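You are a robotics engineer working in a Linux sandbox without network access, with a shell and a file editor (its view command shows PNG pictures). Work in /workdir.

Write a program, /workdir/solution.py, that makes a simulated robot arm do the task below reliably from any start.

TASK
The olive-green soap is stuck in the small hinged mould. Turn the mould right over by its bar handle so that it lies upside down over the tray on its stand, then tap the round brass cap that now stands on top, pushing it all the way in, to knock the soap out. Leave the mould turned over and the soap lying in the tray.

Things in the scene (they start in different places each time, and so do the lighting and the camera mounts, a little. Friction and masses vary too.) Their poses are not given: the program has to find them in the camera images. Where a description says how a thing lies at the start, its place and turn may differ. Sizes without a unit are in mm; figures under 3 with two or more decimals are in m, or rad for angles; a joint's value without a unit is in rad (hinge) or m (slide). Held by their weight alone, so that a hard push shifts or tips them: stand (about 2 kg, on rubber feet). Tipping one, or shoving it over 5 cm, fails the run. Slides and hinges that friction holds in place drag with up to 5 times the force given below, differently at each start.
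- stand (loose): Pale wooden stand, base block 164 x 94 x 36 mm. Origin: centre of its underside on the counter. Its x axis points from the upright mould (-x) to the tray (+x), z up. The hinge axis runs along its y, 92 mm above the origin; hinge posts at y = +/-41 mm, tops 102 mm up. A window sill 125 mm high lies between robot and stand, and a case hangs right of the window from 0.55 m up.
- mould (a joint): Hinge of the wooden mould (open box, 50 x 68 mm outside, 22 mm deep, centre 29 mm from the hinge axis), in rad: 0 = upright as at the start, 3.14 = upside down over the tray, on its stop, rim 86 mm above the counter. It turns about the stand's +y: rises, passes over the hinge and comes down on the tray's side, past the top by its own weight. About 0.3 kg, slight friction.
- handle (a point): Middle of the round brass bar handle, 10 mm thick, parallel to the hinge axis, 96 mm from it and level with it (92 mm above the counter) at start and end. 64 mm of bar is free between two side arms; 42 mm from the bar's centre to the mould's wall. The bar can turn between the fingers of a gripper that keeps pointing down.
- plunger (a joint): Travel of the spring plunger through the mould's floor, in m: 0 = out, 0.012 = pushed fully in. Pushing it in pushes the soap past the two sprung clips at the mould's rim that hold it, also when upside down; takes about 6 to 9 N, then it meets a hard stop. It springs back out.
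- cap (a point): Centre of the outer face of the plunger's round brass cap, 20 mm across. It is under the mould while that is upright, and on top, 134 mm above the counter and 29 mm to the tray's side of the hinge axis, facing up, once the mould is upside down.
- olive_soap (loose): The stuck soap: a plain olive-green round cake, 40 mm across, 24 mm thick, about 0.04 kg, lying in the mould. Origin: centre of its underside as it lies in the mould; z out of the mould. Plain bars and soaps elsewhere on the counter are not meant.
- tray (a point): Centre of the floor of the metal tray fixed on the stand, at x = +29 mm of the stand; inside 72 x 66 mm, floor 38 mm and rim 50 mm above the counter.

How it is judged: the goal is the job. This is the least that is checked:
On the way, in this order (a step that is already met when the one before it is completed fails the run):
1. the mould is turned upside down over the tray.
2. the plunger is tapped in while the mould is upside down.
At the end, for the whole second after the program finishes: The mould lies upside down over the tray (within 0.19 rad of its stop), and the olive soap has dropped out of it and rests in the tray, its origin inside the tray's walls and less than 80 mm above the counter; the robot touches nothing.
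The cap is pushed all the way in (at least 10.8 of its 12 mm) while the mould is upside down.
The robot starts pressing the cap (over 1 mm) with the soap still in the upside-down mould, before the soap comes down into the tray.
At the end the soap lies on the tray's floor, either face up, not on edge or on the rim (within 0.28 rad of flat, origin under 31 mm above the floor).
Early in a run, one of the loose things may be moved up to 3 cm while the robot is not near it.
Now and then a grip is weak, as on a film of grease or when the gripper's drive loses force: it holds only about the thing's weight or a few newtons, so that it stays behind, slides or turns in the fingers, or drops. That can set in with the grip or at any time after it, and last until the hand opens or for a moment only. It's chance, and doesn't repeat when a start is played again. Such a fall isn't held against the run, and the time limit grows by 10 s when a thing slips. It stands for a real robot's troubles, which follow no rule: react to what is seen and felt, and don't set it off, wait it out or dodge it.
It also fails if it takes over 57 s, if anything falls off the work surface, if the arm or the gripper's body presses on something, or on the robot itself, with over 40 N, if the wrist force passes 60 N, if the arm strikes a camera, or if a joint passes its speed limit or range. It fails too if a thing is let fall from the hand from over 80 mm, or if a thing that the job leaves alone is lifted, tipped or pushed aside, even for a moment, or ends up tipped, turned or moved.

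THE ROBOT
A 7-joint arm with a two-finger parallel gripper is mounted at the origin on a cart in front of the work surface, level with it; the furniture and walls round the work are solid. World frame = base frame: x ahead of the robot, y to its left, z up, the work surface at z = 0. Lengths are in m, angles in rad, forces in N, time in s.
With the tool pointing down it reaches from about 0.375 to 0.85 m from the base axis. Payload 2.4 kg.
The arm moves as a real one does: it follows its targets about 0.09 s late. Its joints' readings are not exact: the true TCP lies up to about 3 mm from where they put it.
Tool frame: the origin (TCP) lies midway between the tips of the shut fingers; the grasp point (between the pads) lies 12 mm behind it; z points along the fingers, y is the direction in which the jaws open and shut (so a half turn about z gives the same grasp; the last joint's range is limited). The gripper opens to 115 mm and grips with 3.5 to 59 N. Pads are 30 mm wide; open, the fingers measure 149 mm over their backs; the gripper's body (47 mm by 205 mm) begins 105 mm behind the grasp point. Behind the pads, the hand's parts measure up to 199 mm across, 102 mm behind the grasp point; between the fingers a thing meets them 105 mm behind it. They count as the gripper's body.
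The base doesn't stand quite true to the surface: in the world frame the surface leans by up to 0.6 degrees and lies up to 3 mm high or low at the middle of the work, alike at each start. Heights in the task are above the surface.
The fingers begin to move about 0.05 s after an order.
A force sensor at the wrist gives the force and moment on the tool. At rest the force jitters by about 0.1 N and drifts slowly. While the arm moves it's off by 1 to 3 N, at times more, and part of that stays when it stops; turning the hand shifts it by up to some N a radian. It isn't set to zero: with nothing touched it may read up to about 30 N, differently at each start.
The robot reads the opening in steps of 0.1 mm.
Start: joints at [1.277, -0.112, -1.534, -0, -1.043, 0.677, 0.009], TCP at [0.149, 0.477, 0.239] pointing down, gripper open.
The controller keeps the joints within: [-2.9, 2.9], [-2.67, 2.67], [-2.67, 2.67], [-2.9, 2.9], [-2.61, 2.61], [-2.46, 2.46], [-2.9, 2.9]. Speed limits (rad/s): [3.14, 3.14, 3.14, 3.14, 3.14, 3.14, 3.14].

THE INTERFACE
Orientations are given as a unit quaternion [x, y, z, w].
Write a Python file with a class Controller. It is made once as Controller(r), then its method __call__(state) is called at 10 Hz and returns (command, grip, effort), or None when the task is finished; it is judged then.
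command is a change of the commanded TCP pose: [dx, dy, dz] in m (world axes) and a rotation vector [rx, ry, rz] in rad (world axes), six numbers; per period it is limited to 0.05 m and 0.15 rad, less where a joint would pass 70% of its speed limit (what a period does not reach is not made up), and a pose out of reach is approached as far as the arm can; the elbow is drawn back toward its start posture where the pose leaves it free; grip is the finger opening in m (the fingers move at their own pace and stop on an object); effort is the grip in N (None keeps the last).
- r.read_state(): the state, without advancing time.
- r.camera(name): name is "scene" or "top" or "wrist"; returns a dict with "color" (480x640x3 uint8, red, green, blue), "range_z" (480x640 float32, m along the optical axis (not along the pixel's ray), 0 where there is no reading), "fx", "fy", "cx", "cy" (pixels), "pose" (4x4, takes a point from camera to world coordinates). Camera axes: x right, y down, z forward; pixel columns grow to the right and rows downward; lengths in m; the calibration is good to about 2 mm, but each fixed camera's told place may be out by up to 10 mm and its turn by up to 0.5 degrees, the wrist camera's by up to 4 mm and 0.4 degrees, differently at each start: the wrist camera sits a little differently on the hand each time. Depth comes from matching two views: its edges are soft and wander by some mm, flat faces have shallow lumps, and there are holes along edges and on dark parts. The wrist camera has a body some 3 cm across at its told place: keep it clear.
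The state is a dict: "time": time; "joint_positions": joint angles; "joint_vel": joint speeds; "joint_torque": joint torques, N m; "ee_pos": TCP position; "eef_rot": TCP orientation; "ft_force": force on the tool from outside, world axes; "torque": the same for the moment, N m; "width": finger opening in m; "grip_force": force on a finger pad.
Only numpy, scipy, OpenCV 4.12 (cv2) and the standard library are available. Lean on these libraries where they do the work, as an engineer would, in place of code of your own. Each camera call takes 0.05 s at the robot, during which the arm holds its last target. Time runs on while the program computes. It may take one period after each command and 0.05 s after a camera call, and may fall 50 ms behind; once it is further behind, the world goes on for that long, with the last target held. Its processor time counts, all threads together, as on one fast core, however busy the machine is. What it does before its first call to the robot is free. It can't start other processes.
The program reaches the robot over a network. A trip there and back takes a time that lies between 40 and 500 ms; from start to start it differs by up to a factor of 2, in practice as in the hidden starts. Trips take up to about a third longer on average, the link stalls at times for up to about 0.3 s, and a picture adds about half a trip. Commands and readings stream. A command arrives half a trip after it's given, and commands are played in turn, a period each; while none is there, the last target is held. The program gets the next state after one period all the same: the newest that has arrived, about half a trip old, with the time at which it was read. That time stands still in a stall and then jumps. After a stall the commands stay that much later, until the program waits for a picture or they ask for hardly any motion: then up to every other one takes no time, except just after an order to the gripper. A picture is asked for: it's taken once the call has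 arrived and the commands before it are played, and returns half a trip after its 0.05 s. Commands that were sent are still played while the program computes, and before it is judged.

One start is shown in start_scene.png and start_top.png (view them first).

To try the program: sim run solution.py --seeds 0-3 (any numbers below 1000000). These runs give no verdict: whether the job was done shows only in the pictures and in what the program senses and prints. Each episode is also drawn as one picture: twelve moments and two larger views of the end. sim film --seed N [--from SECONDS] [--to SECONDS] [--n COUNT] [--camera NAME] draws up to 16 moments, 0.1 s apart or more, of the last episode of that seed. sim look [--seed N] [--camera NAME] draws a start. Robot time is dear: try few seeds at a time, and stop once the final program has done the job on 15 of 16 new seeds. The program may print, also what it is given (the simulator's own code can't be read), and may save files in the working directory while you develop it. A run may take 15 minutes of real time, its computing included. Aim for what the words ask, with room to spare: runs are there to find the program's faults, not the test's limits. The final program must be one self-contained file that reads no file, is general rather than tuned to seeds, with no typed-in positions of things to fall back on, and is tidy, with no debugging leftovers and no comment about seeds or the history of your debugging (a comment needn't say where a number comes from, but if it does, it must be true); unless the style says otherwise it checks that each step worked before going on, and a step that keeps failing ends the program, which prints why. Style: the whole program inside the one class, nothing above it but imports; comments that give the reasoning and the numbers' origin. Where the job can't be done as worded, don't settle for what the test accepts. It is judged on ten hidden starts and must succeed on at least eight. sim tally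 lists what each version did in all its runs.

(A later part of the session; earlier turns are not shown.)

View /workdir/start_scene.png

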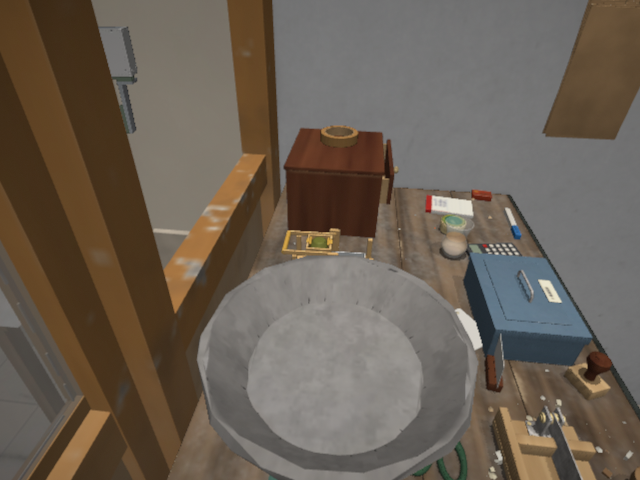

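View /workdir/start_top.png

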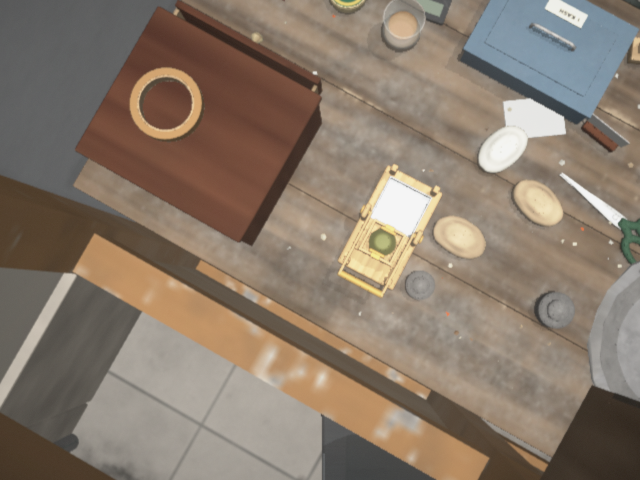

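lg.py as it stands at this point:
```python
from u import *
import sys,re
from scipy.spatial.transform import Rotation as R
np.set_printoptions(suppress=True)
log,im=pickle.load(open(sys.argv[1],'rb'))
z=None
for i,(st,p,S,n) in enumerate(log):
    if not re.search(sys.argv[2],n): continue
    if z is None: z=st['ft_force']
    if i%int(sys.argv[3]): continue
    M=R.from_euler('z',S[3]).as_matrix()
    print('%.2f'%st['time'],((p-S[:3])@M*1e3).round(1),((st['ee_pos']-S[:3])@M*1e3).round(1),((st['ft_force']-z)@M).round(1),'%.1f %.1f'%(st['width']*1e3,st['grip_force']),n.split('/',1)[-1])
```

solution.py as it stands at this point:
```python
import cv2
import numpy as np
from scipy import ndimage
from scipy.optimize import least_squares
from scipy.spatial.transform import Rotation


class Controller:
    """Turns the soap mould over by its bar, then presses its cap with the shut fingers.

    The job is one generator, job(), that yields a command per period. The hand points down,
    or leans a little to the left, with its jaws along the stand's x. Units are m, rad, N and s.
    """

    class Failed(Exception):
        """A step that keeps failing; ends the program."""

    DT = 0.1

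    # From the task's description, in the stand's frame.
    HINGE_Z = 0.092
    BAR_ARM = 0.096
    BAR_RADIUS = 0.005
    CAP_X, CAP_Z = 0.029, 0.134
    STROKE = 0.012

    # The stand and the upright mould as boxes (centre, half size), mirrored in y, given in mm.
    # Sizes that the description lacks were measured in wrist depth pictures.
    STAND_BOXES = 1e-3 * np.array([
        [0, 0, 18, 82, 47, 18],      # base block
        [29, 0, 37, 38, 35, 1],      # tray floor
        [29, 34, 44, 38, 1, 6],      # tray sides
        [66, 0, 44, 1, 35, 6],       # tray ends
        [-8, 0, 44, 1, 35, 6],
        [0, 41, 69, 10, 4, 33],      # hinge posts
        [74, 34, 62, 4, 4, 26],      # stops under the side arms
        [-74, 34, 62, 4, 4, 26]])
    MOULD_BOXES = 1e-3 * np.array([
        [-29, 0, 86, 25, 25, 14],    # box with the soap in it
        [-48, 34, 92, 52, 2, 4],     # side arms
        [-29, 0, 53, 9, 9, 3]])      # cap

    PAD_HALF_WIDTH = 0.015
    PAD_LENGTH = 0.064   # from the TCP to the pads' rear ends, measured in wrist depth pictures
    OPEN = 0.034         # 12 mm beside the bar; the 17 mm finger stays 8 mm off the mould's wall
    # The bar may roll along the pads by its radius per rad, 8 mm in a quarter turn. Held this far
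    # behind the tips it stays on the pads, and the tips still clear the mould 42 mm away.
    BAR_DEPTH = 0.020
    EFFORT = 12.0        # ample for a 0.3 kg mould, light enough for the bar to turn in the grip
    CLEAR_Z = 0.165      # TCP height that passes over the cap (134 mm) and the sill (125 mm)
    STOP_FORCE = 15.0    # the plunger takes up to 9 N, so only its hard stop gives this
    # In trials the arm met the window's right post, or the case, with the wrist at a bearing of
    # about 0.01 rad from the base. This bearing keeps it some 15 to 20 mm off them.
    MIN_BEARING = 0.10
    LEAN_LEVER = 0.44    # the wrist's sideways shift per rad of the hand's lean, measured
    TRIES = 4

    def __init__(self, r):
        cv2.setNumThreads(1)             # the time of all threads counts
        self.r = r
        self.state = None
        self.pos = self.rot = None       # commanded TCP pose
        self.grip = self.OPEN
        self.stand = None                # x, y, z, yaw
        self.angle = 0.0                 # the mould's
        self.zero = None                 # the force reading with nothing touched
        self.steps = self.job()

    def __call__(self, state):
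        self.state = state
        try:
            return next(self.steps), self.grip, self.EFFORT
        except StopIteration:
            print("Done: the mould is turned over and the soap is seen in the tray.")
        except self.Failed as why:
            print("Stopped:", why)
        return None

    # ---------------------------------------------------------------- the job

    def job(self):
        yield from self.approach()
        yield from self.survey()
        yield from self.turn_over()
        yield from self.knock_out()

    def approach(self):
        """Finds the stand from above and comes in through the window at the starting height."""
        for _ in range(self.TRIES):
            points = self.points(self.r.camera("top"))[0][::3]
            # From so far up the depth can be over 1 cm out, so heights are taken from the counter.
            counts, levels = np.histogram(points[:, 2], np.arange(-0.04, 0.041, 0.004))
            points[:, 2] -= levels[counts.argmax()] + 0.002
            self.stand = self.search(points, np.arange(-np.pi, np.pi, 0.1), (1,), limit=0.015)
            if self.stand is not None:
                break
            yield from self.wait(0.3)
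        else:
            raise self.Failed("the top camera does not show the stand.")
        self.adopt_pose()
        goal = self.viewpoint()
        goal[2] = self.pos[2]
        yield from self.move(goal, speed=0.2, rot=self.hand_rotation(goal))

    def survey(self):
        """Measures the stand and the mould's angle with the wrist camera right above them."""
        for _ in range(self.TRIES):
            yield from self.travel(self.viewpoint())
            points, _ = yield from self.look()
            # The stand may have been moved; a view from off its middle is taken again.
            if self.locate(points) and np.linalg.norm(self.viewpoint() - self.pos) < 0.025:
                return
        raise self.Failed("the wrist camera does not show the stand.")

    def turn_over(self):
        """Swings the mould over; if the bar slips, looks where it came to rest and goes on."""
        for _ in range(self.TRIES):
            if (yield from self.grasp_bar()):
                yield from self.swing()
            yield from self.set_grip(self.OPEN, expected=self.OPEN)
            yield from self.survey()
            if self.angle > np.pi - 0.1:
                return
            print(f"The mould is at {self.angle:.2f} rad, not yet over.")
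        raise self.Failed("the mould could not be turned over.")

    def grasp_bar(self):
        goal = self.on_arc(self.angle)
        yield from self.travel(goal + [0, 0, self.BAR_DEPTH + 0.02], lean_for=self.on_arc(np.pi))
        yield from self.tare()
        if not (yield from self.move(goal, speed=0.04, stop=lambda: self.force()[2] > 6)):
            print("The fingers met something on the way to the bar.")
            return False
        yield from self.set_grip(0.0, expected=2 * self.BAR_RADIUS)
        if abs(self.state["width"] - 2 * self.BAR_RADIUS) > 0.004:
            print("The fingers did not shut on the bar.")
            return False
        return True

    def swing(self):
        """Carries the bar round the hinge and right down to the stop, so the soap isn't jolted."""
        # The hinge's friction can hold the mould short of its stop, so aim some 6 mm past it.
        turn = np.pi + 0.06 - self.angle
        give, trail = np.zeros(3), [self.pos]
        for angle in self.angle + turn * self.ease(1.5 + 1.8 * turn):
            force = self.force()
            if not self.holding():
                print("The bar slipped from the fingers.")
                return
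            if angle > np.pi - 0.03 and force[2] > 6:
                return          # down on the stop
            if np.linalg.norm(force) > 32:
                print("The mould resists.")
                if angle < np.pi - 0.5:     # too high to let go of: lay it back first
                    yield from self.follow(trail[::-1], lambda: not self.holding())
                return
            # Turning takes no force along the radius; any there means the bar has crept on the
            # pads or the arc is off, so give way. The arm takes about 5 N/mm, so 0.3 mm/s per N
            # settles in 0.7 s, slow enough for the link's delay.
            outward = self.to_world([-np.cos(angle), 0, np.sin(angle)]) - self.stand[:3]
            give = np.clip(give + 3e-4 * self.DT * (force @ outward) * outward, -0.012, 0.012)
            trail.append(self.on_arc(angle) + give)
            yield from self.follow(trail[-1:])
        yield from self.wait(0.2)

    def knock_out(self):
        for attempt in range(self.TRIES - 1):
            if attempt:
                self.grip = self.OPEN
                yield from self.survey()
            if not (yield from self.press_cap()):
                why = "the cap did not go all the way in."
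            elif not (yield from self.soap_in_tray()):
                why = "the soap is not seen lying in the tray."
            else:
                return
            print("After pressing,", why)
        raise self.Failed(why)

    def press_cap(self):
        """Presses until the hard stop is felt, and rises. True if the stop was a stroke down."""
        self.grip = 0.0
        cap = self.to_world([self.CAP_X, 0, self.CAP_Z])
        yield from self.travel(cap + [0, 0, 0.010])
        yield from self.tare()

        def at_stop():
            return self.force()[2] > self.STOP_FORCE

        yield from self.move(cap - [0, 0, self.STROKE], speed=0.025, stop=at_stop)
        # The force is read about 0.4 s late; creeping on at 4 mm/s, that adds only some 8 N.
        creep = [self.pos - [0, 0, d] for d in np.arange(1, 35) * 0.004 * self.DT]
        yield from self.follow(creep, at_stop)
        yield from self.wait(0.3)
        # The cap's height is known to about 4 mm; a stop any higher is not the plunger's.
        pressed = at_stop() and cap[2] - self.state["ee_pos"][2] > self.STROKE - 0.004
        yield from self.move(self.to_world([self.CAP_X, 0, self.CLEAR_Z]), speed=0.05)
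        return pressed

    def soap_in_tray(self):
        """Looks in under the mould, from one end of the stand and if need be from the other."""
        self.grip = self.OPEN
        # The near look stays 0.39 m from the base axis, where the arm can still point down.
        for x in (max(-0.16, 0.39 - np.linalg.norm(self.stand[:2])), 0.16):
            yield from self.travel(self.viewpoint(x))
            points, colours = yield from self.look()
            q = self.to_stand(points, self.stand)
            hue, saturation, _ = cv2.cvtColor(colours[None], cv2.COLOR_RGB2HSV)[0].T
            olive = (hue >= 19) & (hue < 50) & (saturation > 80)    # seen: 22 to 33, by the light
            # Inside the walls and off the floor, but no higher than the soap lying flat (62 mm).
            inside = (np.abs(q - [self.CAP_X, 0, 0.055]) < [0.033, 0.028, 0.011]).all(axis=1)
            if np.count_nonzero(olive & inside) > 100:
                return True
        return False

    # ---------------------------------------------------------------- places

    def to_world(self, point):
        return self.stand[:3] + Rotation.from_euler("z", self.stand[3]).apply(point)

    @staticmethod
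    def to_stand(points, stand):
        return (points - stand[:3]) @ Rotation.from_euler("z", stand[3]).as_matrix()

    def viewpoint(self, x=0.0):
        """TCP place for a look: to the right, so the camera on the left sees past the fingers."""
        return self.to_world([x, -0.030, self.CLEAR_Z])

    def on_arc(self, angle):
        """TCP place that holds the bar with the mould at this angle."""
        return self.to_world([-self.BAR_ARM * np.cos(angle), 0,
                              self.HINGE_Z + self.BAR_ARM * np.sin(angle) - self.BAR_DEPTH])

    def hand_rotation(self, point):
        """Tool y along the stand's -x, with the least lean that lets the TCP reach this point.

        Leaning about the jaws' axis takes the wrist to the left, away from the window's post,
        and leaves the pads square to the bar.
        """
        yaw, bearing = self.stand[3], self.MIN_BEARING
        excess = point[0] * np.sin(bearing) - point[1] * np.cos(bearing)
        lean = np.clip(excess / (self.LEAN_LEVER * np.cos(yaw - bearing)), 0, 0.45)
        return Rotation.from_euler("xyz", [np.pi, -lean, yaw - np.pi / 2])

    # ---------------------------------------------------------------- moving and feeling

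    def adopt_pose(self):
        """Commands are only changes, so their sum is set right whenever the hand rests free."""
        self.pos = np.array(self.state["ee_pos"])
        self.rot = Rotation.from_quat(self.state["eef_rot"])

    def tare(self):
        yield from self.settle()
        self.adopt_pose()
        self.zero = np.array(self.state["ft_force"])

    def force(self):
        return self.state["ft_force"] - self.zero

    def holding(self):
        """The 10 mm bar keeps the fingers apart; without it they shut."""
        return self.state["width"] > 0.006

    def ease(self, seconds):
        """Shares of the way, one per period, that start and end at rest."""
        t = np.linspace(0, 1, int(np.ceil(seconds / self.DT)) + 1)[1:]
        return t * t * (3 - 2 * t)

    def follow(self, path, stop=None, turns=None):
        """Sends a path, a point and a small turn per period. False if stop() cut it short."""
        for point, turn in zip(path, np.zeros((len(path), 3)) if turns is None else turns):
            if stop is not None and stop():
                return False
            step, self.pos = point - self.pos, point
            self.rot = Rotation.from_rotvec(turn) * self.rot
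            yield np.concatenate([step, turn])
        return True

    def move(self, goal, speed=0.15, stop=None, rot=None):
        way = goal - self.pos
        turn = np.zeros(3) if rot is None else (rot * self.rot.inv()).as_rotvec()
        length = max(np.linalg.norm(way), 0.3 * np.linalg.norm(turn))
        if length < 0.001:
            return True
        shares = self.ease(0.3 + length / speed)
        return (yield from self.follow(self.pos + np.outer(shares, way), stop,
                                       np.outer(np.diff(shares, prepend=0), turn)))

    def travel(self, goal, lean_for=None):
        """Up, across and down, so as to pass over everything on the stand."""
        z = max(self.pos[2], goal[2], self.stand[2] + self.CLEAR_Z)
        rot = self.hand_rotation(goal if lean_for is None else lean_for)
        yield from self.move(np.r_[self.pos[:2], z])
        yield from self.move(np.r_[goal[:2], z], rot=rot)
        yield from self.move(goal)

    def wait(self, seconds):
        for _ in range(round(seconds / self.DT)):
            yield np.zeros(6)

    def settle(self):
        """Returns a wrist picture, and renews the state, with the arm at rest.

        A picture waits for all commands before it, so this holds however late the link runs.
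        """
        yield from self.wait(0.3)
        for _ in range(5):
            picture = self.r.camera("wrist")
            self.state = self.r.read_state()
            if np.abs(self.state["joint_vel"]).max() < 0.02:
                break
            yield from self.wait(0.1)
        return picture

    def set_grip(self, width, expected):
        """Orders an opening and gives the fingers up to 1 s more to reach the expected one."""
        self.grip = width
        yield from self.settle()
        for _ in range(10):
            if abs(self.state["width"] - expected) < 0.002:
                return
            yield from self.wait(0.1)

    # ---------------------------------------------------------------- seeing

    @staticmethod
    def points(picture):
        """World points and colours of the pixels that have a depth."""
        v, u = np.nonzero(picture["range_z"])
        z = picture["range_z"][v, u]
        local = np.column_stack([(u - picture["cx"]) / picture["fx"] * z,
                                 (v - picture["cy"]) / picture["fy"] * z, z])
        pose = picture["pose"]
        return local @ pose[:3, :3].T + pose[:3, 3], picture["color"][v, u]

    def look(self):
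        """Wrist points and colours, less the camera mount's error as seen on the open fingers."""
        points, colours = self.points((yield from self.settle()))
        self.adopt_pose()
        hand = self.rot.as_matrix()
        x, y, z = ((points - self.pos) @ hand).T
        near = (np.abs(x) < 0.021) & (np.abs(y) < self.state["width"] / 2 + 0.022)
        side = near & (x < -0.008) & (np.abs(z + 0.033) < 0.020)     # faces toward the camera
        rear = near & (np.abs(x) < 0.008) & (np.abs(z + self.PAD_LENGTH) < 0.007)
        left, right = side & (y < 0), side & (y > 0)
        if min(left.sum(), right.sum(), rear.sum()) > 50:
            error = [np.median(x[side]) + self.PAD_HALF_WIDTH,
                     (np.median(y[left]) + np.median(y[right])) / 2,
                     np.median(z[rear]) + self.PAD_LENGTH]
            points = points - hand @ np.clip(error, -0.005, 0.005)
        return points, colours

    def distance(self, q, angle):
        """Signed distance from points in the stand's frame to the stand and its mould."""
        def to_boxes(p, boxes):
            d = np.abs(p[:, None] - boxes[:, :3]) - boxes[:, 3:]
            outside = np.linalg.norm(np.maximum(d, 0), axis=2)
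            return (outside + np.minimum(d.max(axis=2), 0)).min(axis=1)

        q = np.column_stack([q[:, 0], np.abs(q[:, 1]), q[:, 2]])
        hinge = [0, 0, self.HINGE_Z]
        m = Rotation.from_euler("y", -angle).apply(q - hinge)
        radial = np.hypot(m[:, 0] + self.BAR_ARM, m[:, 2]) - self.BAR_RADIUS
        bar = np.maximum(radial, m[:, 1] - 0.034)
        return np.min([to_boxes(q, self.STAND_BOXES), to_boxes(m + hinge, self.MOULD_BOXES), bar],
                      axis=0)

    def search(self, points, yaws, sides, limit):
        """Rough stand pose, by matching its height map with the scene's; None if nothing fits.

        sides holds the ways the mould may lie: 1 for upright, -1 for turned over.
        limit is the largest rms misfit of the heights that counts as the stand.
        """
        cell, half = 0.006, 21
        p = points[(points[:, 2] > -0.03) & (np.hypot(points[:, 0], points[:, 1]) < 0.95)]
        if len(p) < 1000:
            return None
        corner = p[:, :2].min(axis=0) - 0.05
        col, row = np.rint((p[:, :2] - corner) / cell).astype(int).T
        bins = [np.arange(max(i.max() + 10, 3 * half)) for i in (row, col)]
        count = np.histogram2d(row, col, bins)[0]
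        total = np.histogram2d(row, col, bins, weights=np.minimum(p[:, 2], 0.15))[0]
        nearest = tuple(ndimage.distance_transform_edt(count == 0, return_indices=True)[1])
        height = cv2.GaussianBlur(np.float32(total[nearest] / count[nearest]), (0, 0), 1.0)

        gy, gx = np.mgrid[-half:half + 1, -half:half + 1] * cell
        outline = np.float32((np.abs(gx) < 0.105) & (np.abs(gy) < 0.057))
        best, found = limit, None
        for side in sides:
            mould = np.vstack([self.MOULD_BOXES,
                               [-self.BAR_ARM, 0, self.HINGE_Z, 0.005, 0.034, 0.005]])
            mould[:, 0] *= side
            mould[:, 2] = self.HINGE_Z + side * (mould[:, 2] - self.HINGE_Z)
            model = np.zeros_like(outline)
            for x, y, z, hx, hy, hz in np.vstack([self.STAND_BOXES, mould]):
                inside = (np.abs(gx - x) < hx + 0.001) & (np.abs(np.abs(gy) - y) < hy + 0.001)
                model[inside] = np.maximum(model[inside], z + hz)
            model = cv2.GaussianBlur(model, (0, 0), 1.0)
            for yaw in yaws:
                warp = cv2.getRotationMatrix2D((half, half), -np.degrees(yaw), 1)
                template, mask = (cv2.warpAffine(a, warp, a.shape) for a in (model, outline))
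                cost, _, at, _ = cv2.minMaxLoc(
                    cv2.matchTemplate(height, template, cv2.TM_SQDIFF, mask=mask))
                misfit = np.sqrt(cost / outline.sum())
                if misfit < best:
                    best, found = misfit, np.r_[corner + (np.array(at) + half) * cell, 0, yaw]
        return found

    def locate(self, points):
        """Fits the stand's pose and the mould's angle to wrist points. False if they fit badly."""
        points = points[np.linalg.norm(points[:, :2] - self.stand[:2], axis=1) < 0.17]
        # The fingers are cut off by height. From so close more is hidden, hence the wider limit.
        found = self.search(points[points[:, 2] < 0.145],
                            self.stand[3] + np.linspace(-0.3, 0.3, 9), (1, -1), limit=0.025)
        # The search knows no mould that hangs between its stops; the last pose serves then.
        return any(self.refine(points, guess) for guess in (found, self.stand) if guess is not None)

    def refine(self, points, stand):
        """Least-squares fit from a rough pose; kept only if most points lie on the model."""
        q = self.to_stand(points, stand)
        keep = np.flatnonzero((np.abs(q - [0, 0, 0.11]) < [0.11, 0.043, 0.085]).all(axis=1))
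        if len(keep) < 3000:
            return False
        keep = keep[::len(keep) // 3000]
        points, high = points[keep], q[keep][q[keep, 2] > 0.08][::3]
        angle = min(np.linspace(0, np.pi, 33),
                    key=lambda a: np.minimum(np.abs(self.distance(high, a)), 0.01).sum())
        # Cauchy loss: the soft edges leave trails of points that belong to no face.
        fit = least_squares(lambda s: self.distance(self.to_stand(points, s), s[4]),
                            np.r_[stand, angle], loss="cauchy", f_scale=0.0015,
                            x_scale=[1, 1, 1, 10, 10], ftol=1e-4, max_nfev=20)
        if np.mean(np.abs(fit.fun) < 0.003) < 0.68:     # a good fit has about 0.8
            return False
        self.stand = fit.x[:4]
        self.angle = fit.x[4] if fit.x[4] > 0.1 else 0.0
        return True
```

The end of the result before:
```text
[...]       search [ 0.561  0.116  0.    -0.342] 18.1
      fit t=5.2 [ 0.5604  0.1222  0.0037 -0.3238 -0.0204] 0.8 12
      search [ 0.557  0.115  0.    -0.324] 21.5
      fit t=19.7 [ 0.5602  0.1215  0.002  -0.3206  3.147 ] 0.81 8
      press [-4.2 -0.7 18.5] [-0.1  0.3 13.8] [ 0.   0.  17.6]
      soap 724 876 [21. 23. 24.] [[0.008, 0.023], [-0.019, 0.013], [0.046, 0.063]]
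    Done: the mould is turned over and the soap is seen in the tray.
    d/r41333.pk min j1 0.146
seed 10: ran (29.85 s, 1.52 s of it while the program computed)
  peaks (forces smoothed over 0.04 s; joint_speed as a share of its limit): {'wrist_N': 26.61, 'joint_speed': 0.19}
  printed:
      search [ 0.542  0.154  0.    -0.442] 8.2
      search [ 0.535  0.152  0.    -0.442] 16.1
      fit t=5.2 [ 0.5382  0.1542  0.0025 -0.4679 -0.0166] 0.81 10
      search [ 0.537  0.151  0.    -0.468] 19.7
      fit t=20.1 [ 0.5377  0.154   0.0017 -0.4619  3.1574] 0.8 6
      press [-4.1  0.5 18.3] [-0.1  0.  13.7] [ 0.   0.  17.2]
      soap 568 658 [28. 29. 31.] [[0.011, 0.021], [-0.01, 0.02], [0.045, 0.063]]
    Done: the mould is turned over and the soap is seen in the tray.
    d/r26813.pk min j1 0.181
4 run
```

```bash
cd /workdir; for f in 26813 22255; do python3 lg.py d/r$f.pk 'turn_over/(gr.*tare|sw|set)' 2 | tail -n 36|cut -c1-100; done; python3 - <<'E'
s=open('solution.py').read()
def rep(a,b):
    global s
    assert s.count(a)==1,a
    s=s.replace(a,b)
rep('''    def viewpoint(self''','''    def clear_height(self):
        """TCP height that also passes over the bar of a mould that hangs part way."""
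        return max(self.CLEAR_Z, self.HINGE_Z + self.BAR_ARM * np.sin(self.angle) + 0.025)

    def viewpoint(self''')
rep("-0.030, self.CLEAR_Z]","-0.030, self.clear_height()]")
rep("self.stand[2] + self.CLEAR_Z","self.stand[2] + self.clear_height()")
rep("np.linalg.norm(self.viewpoint() - self.pos) <","np.linalg.norm((self.viewpoint() - self.pos)[:2]) <")
rep('''                print("The bar slipped from the fingers.")
''','''                print("The bar slipped from the fingers.")
                self.angle = min(angle, np.pi / 2)      # the highest it can have been left
''')
rep('''                print("The mould resists.")
''','''                print("The mould resists.")
                self.angle = min(angle, np.pi / 2)
''')
rep("# Inside the walls and off the floor, but no higher than the soap lying flat (62 mm).","# Inside the walls, from just off the floor to the top of a soap lying flat (62 mm).")
rep("the soap is not seen lying in the tray","the soap is not seen in the tray")
open('solution.py','w').write(s)
E
```

```text
10.07 [-96.   -0.   74.7] [-96.   -0.2  72.1] [-0.3  1.   0.5] 9.6 12.0 swing/follow
10.29 [-95.8  -0.   77.9] [-96.   -0.2  72.1] [-0.4  1.   0.5] 9.6 12.0 swing/follow
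10.49 [-95.4   0.   82.2] [-96.   -0.2  72.2] [ 1.9  2.1 -2.8] 9.6 12.0 swing/follow
10.69 [-94.4  -0.   87.6] [-95.9  -0.2  78. ] [ 1.8  1.4 -4.2] 9.6 12.0 swing/follow
10.88 [-92.9   0.   93.9] [-95.4  -0.1  84. ] [ 2.5  0.5 -4.4] 9.6 12.0 swing/follow
11.08 [-90.6  -0.  100.9] [-94.6  -0.   90.2] [ 3.9 -0.5 -4.4] 9.6 12.0 swing/follow
11.12 [-87.5   0.  108.5] [-94.3  -0.   91.6] [ 4.3 -0.  -4.3] 9.6 12.0 swing/follow
11.49 [-83.4  -0.  116.6] [-93.   -0.   97.7] [ 1.4  0.9 -4.3] 9.6 12.0 swing/follow
11.68 [-78.3   0.  124.8] [-91.2  -0.  104.2] [-1.6  1.  -3.8] 9.6 12.0 swing/follow
11.88 [-72.1   0.  133.1] [-88.3  -0.  112. ] [-3.9  1.5 -1.8] 9.6 12.0 swing/follow
12.07 [-64.7  -0.  141.1] [-84.    0.1 121.4] [-6.2  2.4 -1.3] 9.6 12.0 swing/follow
12.28 [-56.1   0.  148.6] [-77.9   0.2 131.5] [-5.4  0.2 -0.5] 9.6 12.0 swing/follow
12.48 [-46.3   0.  155.2] [-71.5   0.2 139.9] [-7.5  1.   0.9] 9.6 12.0 swing/follow
12.68 [-35.6   0.  160.7] [-64.3   0.3 147.7] [-7.1  1.4  1.9] 9.6 12.0 swing/follow
12.88 [-24.  -0. 165.] [-55.3   0.3 155.5] [-7.4  2.8  4.6] 9.6 12.0 swing/follow
12.96 [-11.8  -0.  167.8] [-51.8   0.2 158.1] [-7.6  3.5  6.2] 9.6 12.0 swing/follow
13.28 [  0.8  -0.  169.1] [-34.1   0.4 167.9] [-8.2  2.9  9.7] 9.6 12.0 swing/follow
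13.48 [ 13.4   0.  168.7] [-21.1   0.5 171.3] [-5.7  2.   8. ] 9.6 12.0 swing/follow
13.67 [ 25.8  -0.  166.6] [ -9.2   0.5 172.9] [-5.2  2.3  5.5] 9.6 12.0 swing/follow
13.88 [ 37.6  -0.  162.9] [  5.7   0.7 172.6] [-3.8  1.2  6.5] 9.6 12.0 swing/follow
14.07 [ 48.7   0.  157.6] [ 18.    0.7 170.4] [-3.8  0.2  5.5] 9.6 12.0 swing/follow
14.28 [ 58.8   0.  151.2] [ 31.4   0.7 166.2] [-2.4  3.1  6.1] 9.6 12.0 swing/follow
14.49 [ 67.7  -0.  143.8] [ 43.6   0.6 160.4] [-1.8  2.9  4.5] 9.6 12.0 swing/follow
14.69 [ 75.3   0.  135.7] [ 53.5   0.6 154.1] [-2.6  4.6  3.6] 9.6 12.0 swing/follow
14.87 [ 81.6  -0.  127.1] [ 61.5   0.5 147.9] [-2.6  5.1  3.5] 9.6 12.0 swing/follow
15.08 [ 86.6  -0.  118.5] [ 70.5   0.3 139.9] [-1.8  5.8  3.6] 9.6 12.0 swing/follow
15.28 [ 90.4  -0.  109.9] [ 77.    0.1 132.1] [-2.7  6.6  2.6] 9.6 12.0 swing/follow
15.46 [ 93.2  -0.  101.7] [ 82.3  -0.  124.1] [-3.   6.2  3.7] 9.6 12.0 swing/follow
15.68 [95.1  0.  94.1] [ 87.4  -0.2 114.2] [-2.5  4.8  4.3] 9.6 12.0 swing/follow
15.88 [96.2 -0.  87.3] [ 90.8  -0.2 106.5] [-2.4  5.4  2.6] 9.6 12.0 swing/follow
16.09 [96.6 -0.  81.3] [93.1 -0.2 99.5] [-3.9  4.4  2.6] 9.6 12.0 swing/follow
16.28 [96.6  0.  76.4] [94.7 -0.2 92.9] [-4.1  4.4  2.6] 9.6 12.0 swing/follow
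16.48 [96.4  0.  72.6] [95.9 -0.1 85.9] [-4.4  4.   2.7] 9.6 12.0 swing/follow
16.67 [96.1  0.  70. ] [96.4 -0.1 79.9] [-4.1  3.8  3.7] 9.6 12.0 swing/follow
16.88 [95.9 -0.  69.1] [96.5 -0.1 76.3] [-5.8  2.7 11.8] 9.6 12.0 set_grip/settle/wait
17.08 [95.9 -0.  69.1] [96.6 -0.1 75.9] [-8.1  1.6 22.2] 9.6 12.0 set_grip/settle/wait
9.79 [-96.1   0.   74.7] [-96.4  -0.2  72. ] [-1.1  0.5  1.2] 9.6 12.0 swing/follow
9.98 [-96.    0.   77.9] [-96.4  -0.2  72. ] [-1.   0.4  1.2] 9.6 12.0 swing/follow
10.19 [-95.6  -0.   82.2] [-96.5  -0.2  73. ] [ 0.7  2.1 -3.5] 9.6 12.0 swing/follow
10.39 [-94.8   0.   87.6] [-96.2  -0.2  79.7] [ 1.1  0.7 -3.1] 9.6 12.0 swing/follow
10.58 [-93.4   0.   93.9] [-95.7  -0.1  85.5] [ 2.3  0.5 -3.3] 9.6 12.0 swing/follow
10.78 [-91.2   0.  101. ] [-94.8  -0.   91.6] [ 3.3 -1.1 -4.4] 9.6 12.0 swing/follow
10.98 [-88.1   0.  108.6] [-93.3  -0.   98.5] [ 2.3  0.7 -4.5] 9.6 12.0 swing/follow
11.19 [-84.2  -0.  116.8] [-91.   -0.  106.3] [-1.7  1.1 -3.4] 9.6 12.0 swing/follow
11.37 [-79.2  -0.  125.1] [-88.2  -0.  113.6] [-3.7  1.5 -3.1] 9.6 12.0 swing/follow
11.37 [-73.   -0.  133.4] [-88.2  -0.  113.6] [-3.7  1.5 -3.1] 9.6 12.0 swing/follow
11.79 [-65.7  -0.  141.5] [-83.    0.1 124.1] [-5.8  0.5 -2.6] 9.6 12.0 swing/follow
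11.93 [-57.2  -0.  149. ] [-79.1   0.2 130.4] [-5.3  0.6  0.3] 9.6 12.0 swing/follow
12.19 [-47.5   0.  155.7] [-70.6   0.2 141.7] [-7.4  1.4  2.8] 9.6 12.0 swing/follow
12.39 [-36.8  -0.  161.3] [-62.7   0.2 149.7] [-8.8  1.7  4.4] 9.6 12.0 swing/follow
12.58 [-25.2   0.  165.7] [-54.2   0.2 156.8] [-8.   2.1  5. ] 9.6 12.0 swing/follow
12.79 [-13.   -0.  168.7] [-43.4   0.3 163.6] [-9.2  2.4  9.6] 9.6 12.0 swing/follow
12.99 [ -0.5   0.  170.1] [-31.2   0.4 168.8] [-7.6  2.1  9.6] 9.6 12.0 swing/follow
13.19 [ 12.1   0.  169.7] [-18.2   0.5 171.6] [-4.6  1.6  6.1] 9.6 12.0 swing/follow
13.38 [ 24.5  -0.  167.5] [ -5.6   0.6 172.8] [-4.  -0.4  6.6] 9.6 12.0 swing/follow
13.58 [ 36.3   0.  163.7] [  7.6   0.7 172. ] [-2.3  0.8  4.3] 9.6 12.0 swing/follow
13.79 [ 47.4   0.  158.5] [ 21.7   0.7 169. ] [-1.6  1.5  6.4] 9.6 12.0 swing/follow
13.99 [ 57.4  -0.  152.1] [ 33.7   0.6 164.8] [-1.9  2.4  3.4] 9.6 12.0 swing/follow
14.18 [ 66.3  -0.  144.6] [ 44.    0.5 159.6] [-2.2  3.   3.8] 9.6 12.0 swing/follow
14.38 [ 73.9  -0.  136.4] [ 54.3   0.4 153.5] [-1.9  4.6  2.3] 9.6 12.0 swing/follow
14.58 [ 80.2  -0.  127.9] [ 63.4   0.3 146.6] [-1.2  5.3  2.7] 9.6 12.0 swing/follow
14.79 [ 85.2  -0.  119.2] [ 71.2   0.1 138.5] [-2.1  6.   2.9] 9.6 12.0 swing/follow
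14.99 [ 89.1  -0.  110.6] [ 77.9   0.  129.9] [-2.1  5.   3. ] 9.6 12.0 swing/follow
15.19 [ 91.9   0.  102.5] [ 83.3  -0.1 121.2] [-1.   6.4  2.4] 9.6 12.0 swing/follow
15.38 [93.8 -0.  94.9] [ 87.4  -0.2 113. ] [-0.8  5.5  3.3] 9.6 12.0 swing/follow
15.57 [94.8  0.  88. ] [ 90.4  -0.2 105.9] [-3.4  3.8  1.9] 9.6 12.0 swing/follow
15.79 [95.3  0.  82.1] [93.1 -0.1 97.7] [-2.2  3.6  1.7] 9.6 12.0 swing/follow
15.98 [95.3  0.  77.2] [94.7 -0.2 90.3] [-3.8  3.3  2.9] 9.6 12.0 swing/follow
16.18 [95.1  0.  73.3] [95.6 -0.2 84. ] [-2.3  3.4  2.4] 9.6 12.0 swing/follow
16.39 [95.   0.  70.7] [95.9 -0.2 78.5] [-1.5  2.9  2.8] 9.6 12.0 swing/follow
16.58 [94.8 -0.  69.4] [96.  -0.2 75.1] [-2.3  2.7  6.8] 9.6 12.0 swing/follow
16.78 [94.8 -0.  69.4] [96.1 -0.1 74.8] [-4.1  1.4 17.3] 9.6 12.0 set_grip/settle/wait
```

```bash
cd /workdir; sed -i 's/aim some 6 mm past it/aim 2 mm past it/; s/np.pi + 0.06 - self.angle/np.pi + 0.02 - self.angle/' solution.py; sim run solution.py --seeds 100-115 | tee final.txt | grep -v -e printed; sim tally
```

```text
seed 100: ran (30.7 s, 2.19 s of it while the program computed)
  peaks (forces smoothed over 0.04 s; joint_speed as a share of its limit): {'wrist_N': 17.83, 'joint_speed': 0.2}
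    Done: the mould is turned over and the soap is seen in the tray.
seed 101: ran (30.26 s, 2.14 s of it while the program computed)
  peaks (forces smoothed over 0.04 s; joint_speed as a share of its limit): {'wrist_N': 17.9, 'joint_speed': 0.19}
    Done: the mould is turned over and the soap is seen in the tray.
seed 102: ran (30.43 s, 2.49 s of it while the program computed)
  peaks (forces smoothed over 0.04 s; joint_speed as a share of its limit): {'wrist_N': 18.24, 'joint_speed': 0.19}
    Done: the mould is turned over and the soap is seen in the tray.
seed 103: ran (30.8 s, 2.77 s of it while the program computed)
  peaks (forces smoothed over 0.04 s; joint_speed as a share of its limit): {'wrist_N': 18.21, 'joint_speed': 0.21}
    Done: the mould is turned over and the soap is seen in the tray.
seed 104: ran (29.9 s, 1.91 s of it while the program computed)
  peaks (forces smoothed over 0.04 s; joint_speed as a share of its limit): {'wrist_N': 17.06, 'joint_speed': 0.19}
    Done: the mould is turned over and the soap is seen in the tray.
seed 105: ran (30.02 s, 1.61 s of it while the program computed)
  peaks (forces smoothed over 0.04 s; joint_speed as a share of its limit): {'wrist_N': 18.77, 'joint_speed': 0.19}
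    Done: the mould is turned over and the soap is seen in the tray.
seed 106: ran (31.6 s, 3.15 s of it while the program computed)
  peaks (forces smoothed over 0.04 s; joint_speed as a share of its limit): {'wrist_N': 18.04, 'joint_speed': 0.2}
    Done: the mould is turned over and the soap is seen in the tray.
seed 107: ran (29.29 s, 1.66 s of it while the program computed)
  peaks (forces smoothed over 0.04 s; joint_speed as a share of its limit): {'wrist_N': 18.48, 'joint_speed': 0.21}
    Done: the mould is turned over and the soap is seen in the tray.
seed 108: ran (29.87 s, 1.47 s of it while the program computed)
  peaks (forces smoothed over 0.04 s; joint_speed as a share of its limit): {'wrist_N': 17.91, 'joint_speed': 0.19}
    Done: the mould is turned over and the soap is seen in the tray.
seed 109: ran (32.2 s, 1.97 s of it while the program computed)
  peaks (forces smoothed over 0.04 s; joint_speed as a share of its limit): {'wrist_N': 16.45, 'joint_speed': 0.19}
    Done: the mould is turned over and the soap is seen in the tray.
seed 110: ran (29.37 s, 1.07 s of it while the program computed)
  peaks (forces smoothed over 0.04 s; joint_speed as a share of its limit): {'wrist_N': 16.82, 'joint_speed': 0.19}
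    Done: the mould is turned over and the soap is seen in the tray.
seed 111: ran (30.02 s, 1.85 s of it while the program computed)
  peaks (forces smoothed over 0.04 s; joint_speed as a share of its limit): {'wrist_N': 17.13, 'joint_speed': 0.19}
    Done: the mould is turned over and the soap is seen in the tray.
seed 112: ran (29.57 s, 1.52 s of it while the program computed)
  peaks (forces smoothed over 0.04 s; joint_speed as a share of its limit): {'wrist_N': 18.49, 'joint_speed': 0.2}
    Done: the mould is turned over and the soap is seen in the tray.
seed 113: ran (30.47 s, 2.24 s of it while the program computed)
  peaks (forces smoothed over 0.04 s; joint_speed as a share of its limit): {'wrist_N': 18.77, 'joint_speed': 0.2}
    Done: the mould is turned over and the soap is seen in the tray.
seed 114: ran (31.27 s, 2.38 s of it while the program computed)
  peaks (forces smoothed over 0.04 s; joint_speed as a share of its limit): {'wrist_N': 18.27, 'joint_speed': 0.18}
    Done: the mould is turned over and the soap is seen in the tray.
seed 115: ran (30.02 s, 1.53 s of it while the program computed)
  peaks (forces smoothed over 0.04 s; joint_speed as a share of its limit): {'wrist_N': 17.27, 'joint_speed': 0.18}
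    Done: the mould is turned over and the soap is seen in the tray.
seed 100 drawn, picture: /workdir/pics/film_32_100.png
seed 101 drawn, picture: /workdir/pics/film_32_101.png
seed 102 drawn, picture: /workdir/pics/film_32_102.png
seed 103 drawn, picture: /workdir/pics/film_32_103.png
seed 104 drawn, picture: /workdir/pics/film_32_104.png
seed 105 drawn, picture: /workdir/pics/film_32_105.png
seed 106 drawn, picture: /workdir/pics/film_32_106.png
seed 107 drawn, picture: /workdir/pics/film_32_107.png
seed 108 drawn, picture: /workdir/pics/film_32_108.png
seed 109 drawn, picture: /workdir/pics/film_32_109.png
seed 110 drawn, picture: /workdir/pics/film_32_110.png
seed 111 drawn, picture: /workdir/pics/film_32_111.png
seed 112 drawn, picture: /workdir/pics/film_32_112.png
seed 113 drawn, picture: /workdir/pics/film_32_113.png
seed 114 drawn, picture: /workdir/pics/film_32_114.png
seed 115 drawn, picture: /workdir/pics/film_32_115.png
16 run
version 1, probe.py: 1 runs, on seeds 1; peak wrist force 1 N, highest fall 0 mm, largest shift of a thing to be left alone 0 mm
version 2, probe.py: 1 runs, on seeds 1; peak wrist force 1 N, highest fall 0 mm, largest shift of a thing to be left alone 0 mm
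version 3, dev.py: 1 runs, on seeds 1; peak wrist force 20 N, highest fall 18 mm, largest shift of a thing to be left alone 0 mm
version 4, probe.py: 1 runs, on seeds 1; peak wrist force 10 N, highest fall 0 mm, largest shift of a thing to be left alone 0 mm
version 5, probe2.py: 1 runs, on seeds 1; peak wrist force 2 N, highest fall 0 mm, largest shift of a thing to be left alone 0 mm
version 6, dev.py: 1 runs, on seeds 0; peak wrist force 20 N, highest fall 24 mm, largest shift of a thing to be left alone 0 mm
version 7, dev.py: 5 runs, on seeds 2-6; peak wrist force 19 N, highest fall 21 mm, largest shift of a thing to be left alone 0 mm
version 8, fault.py: 1 runs, on seeds 2; peak wrist force 19 N, highest fall 21 mm, largest shift of a thing to be left alone 0 mm
version 9, dev.py: 4 runs, on seeds 7-10; peak wrist force 27 N, highest fall 22 mm, largest shift of a thing to be left alone 0 mm
version 10, solution.py as it stands: 16 runs, on seeds 100-115; peak wrist force 19 N, highest fall 22 mm, largest shift of a thing to be left alone 0 mm
```

```bash
cd /workdir; python3 -c "
import cv2,numpy as np
T=[]
for s in range(100,116):
    I=cv2.imread(f'pics/film_32_{s}.png')[675:,:600];x=20 if s==109 else 360
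    t=cv2.resize(I[110:290,x:x+240],None,fx=2,fy=2,interpolation=cv2.INTER_CUBIC);t=cv2.convertScaleAbs(t,alpha=1.5);cv2.putText(t,str(s),(5,20),0,.7,(0,255,255),2);T.append(t)
cv2.imwrite('m.png',np.vstack([np.hstack(T[i:i+4]) for i in range(0,16,4)]))"
```

View /workdir/m.png

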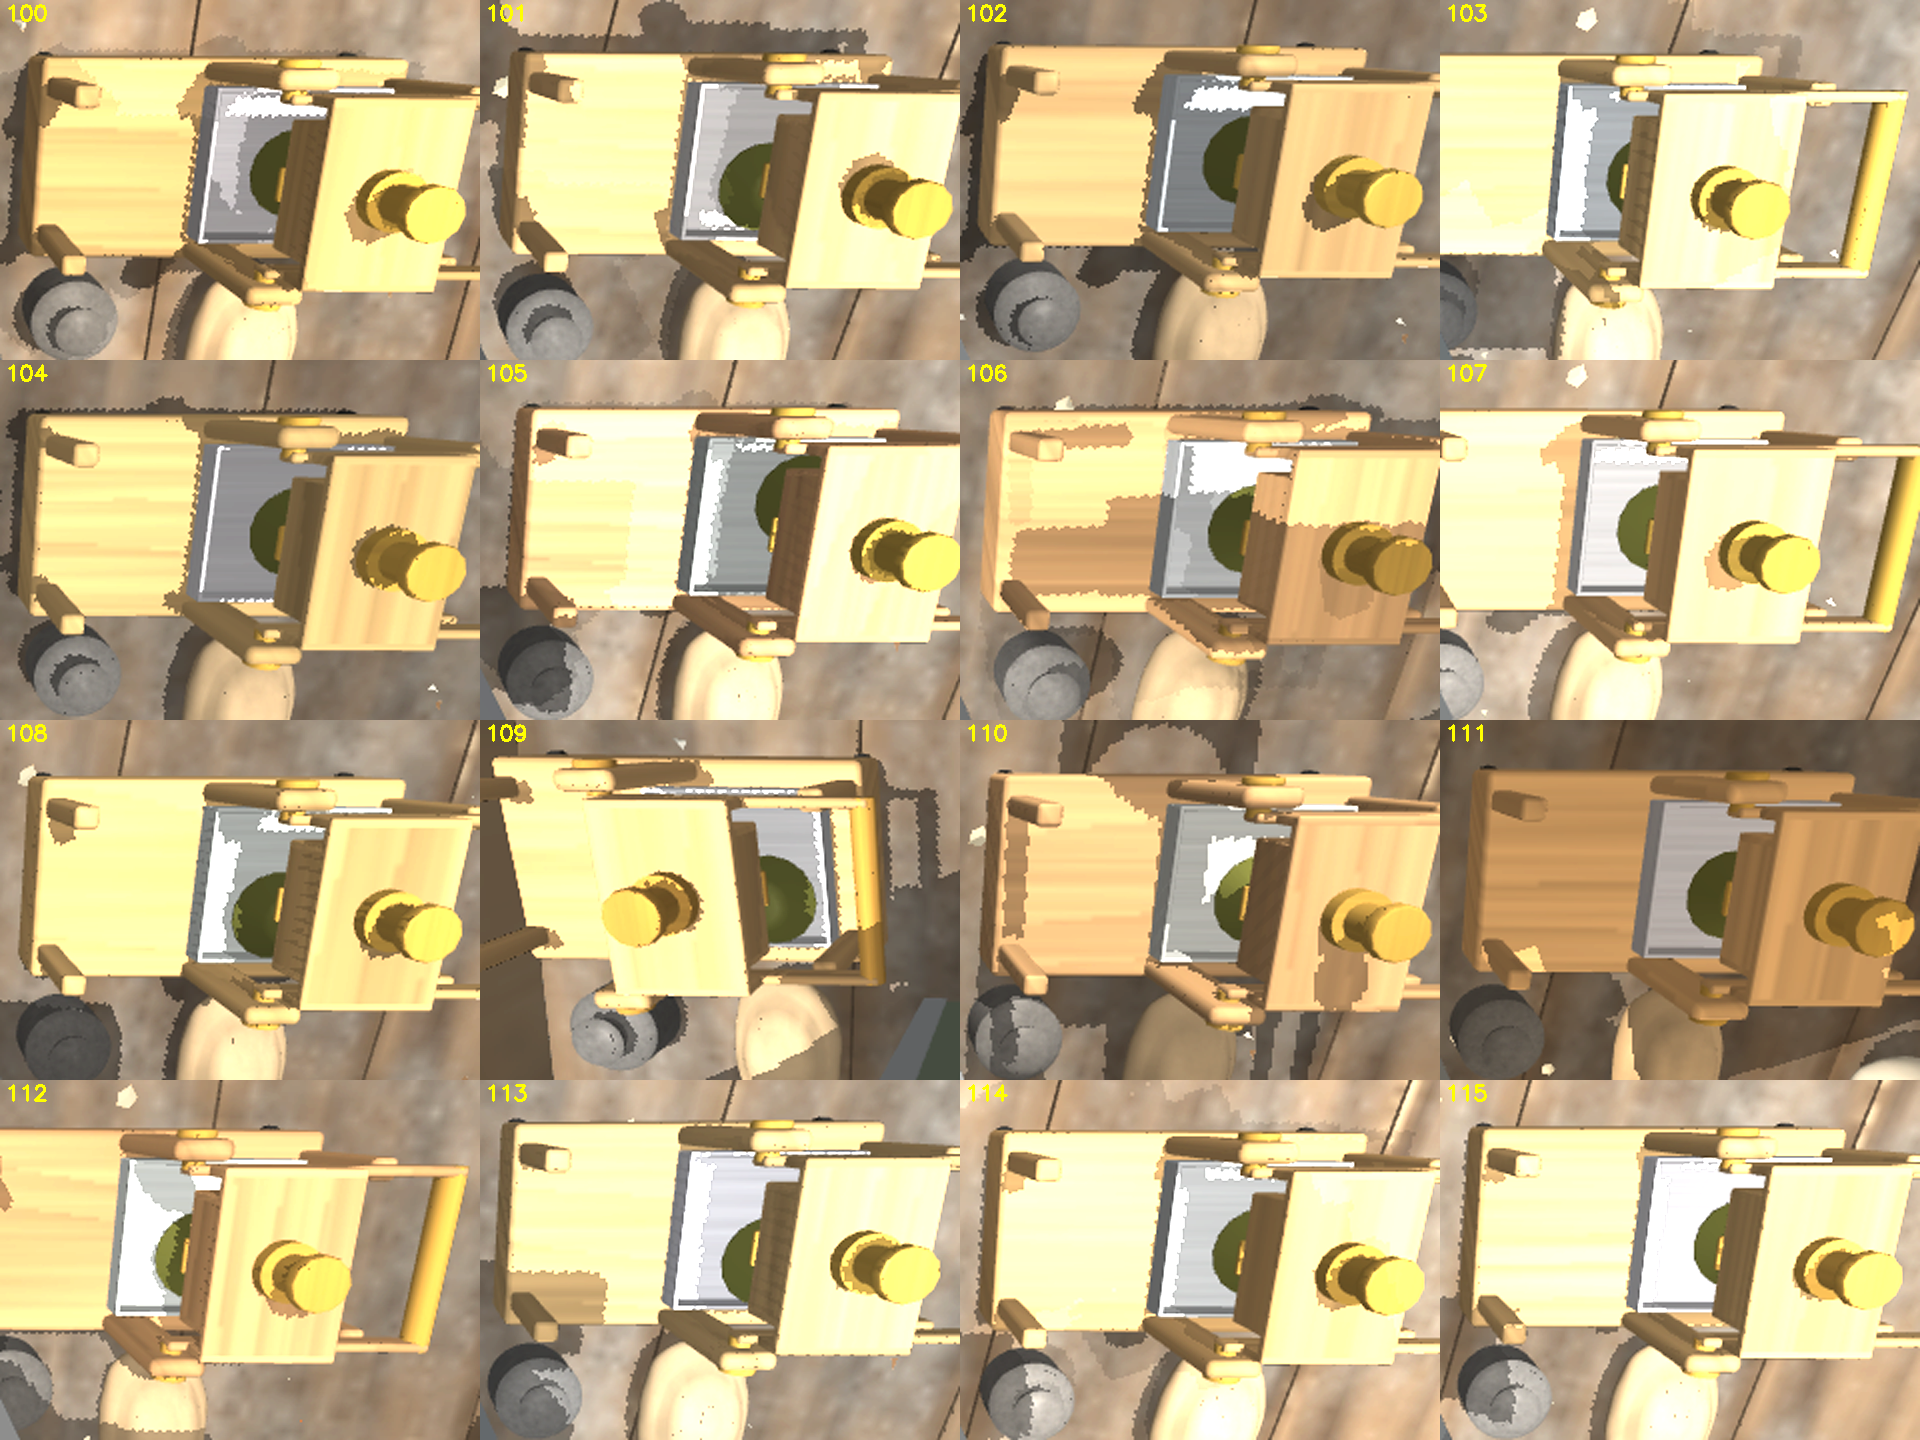

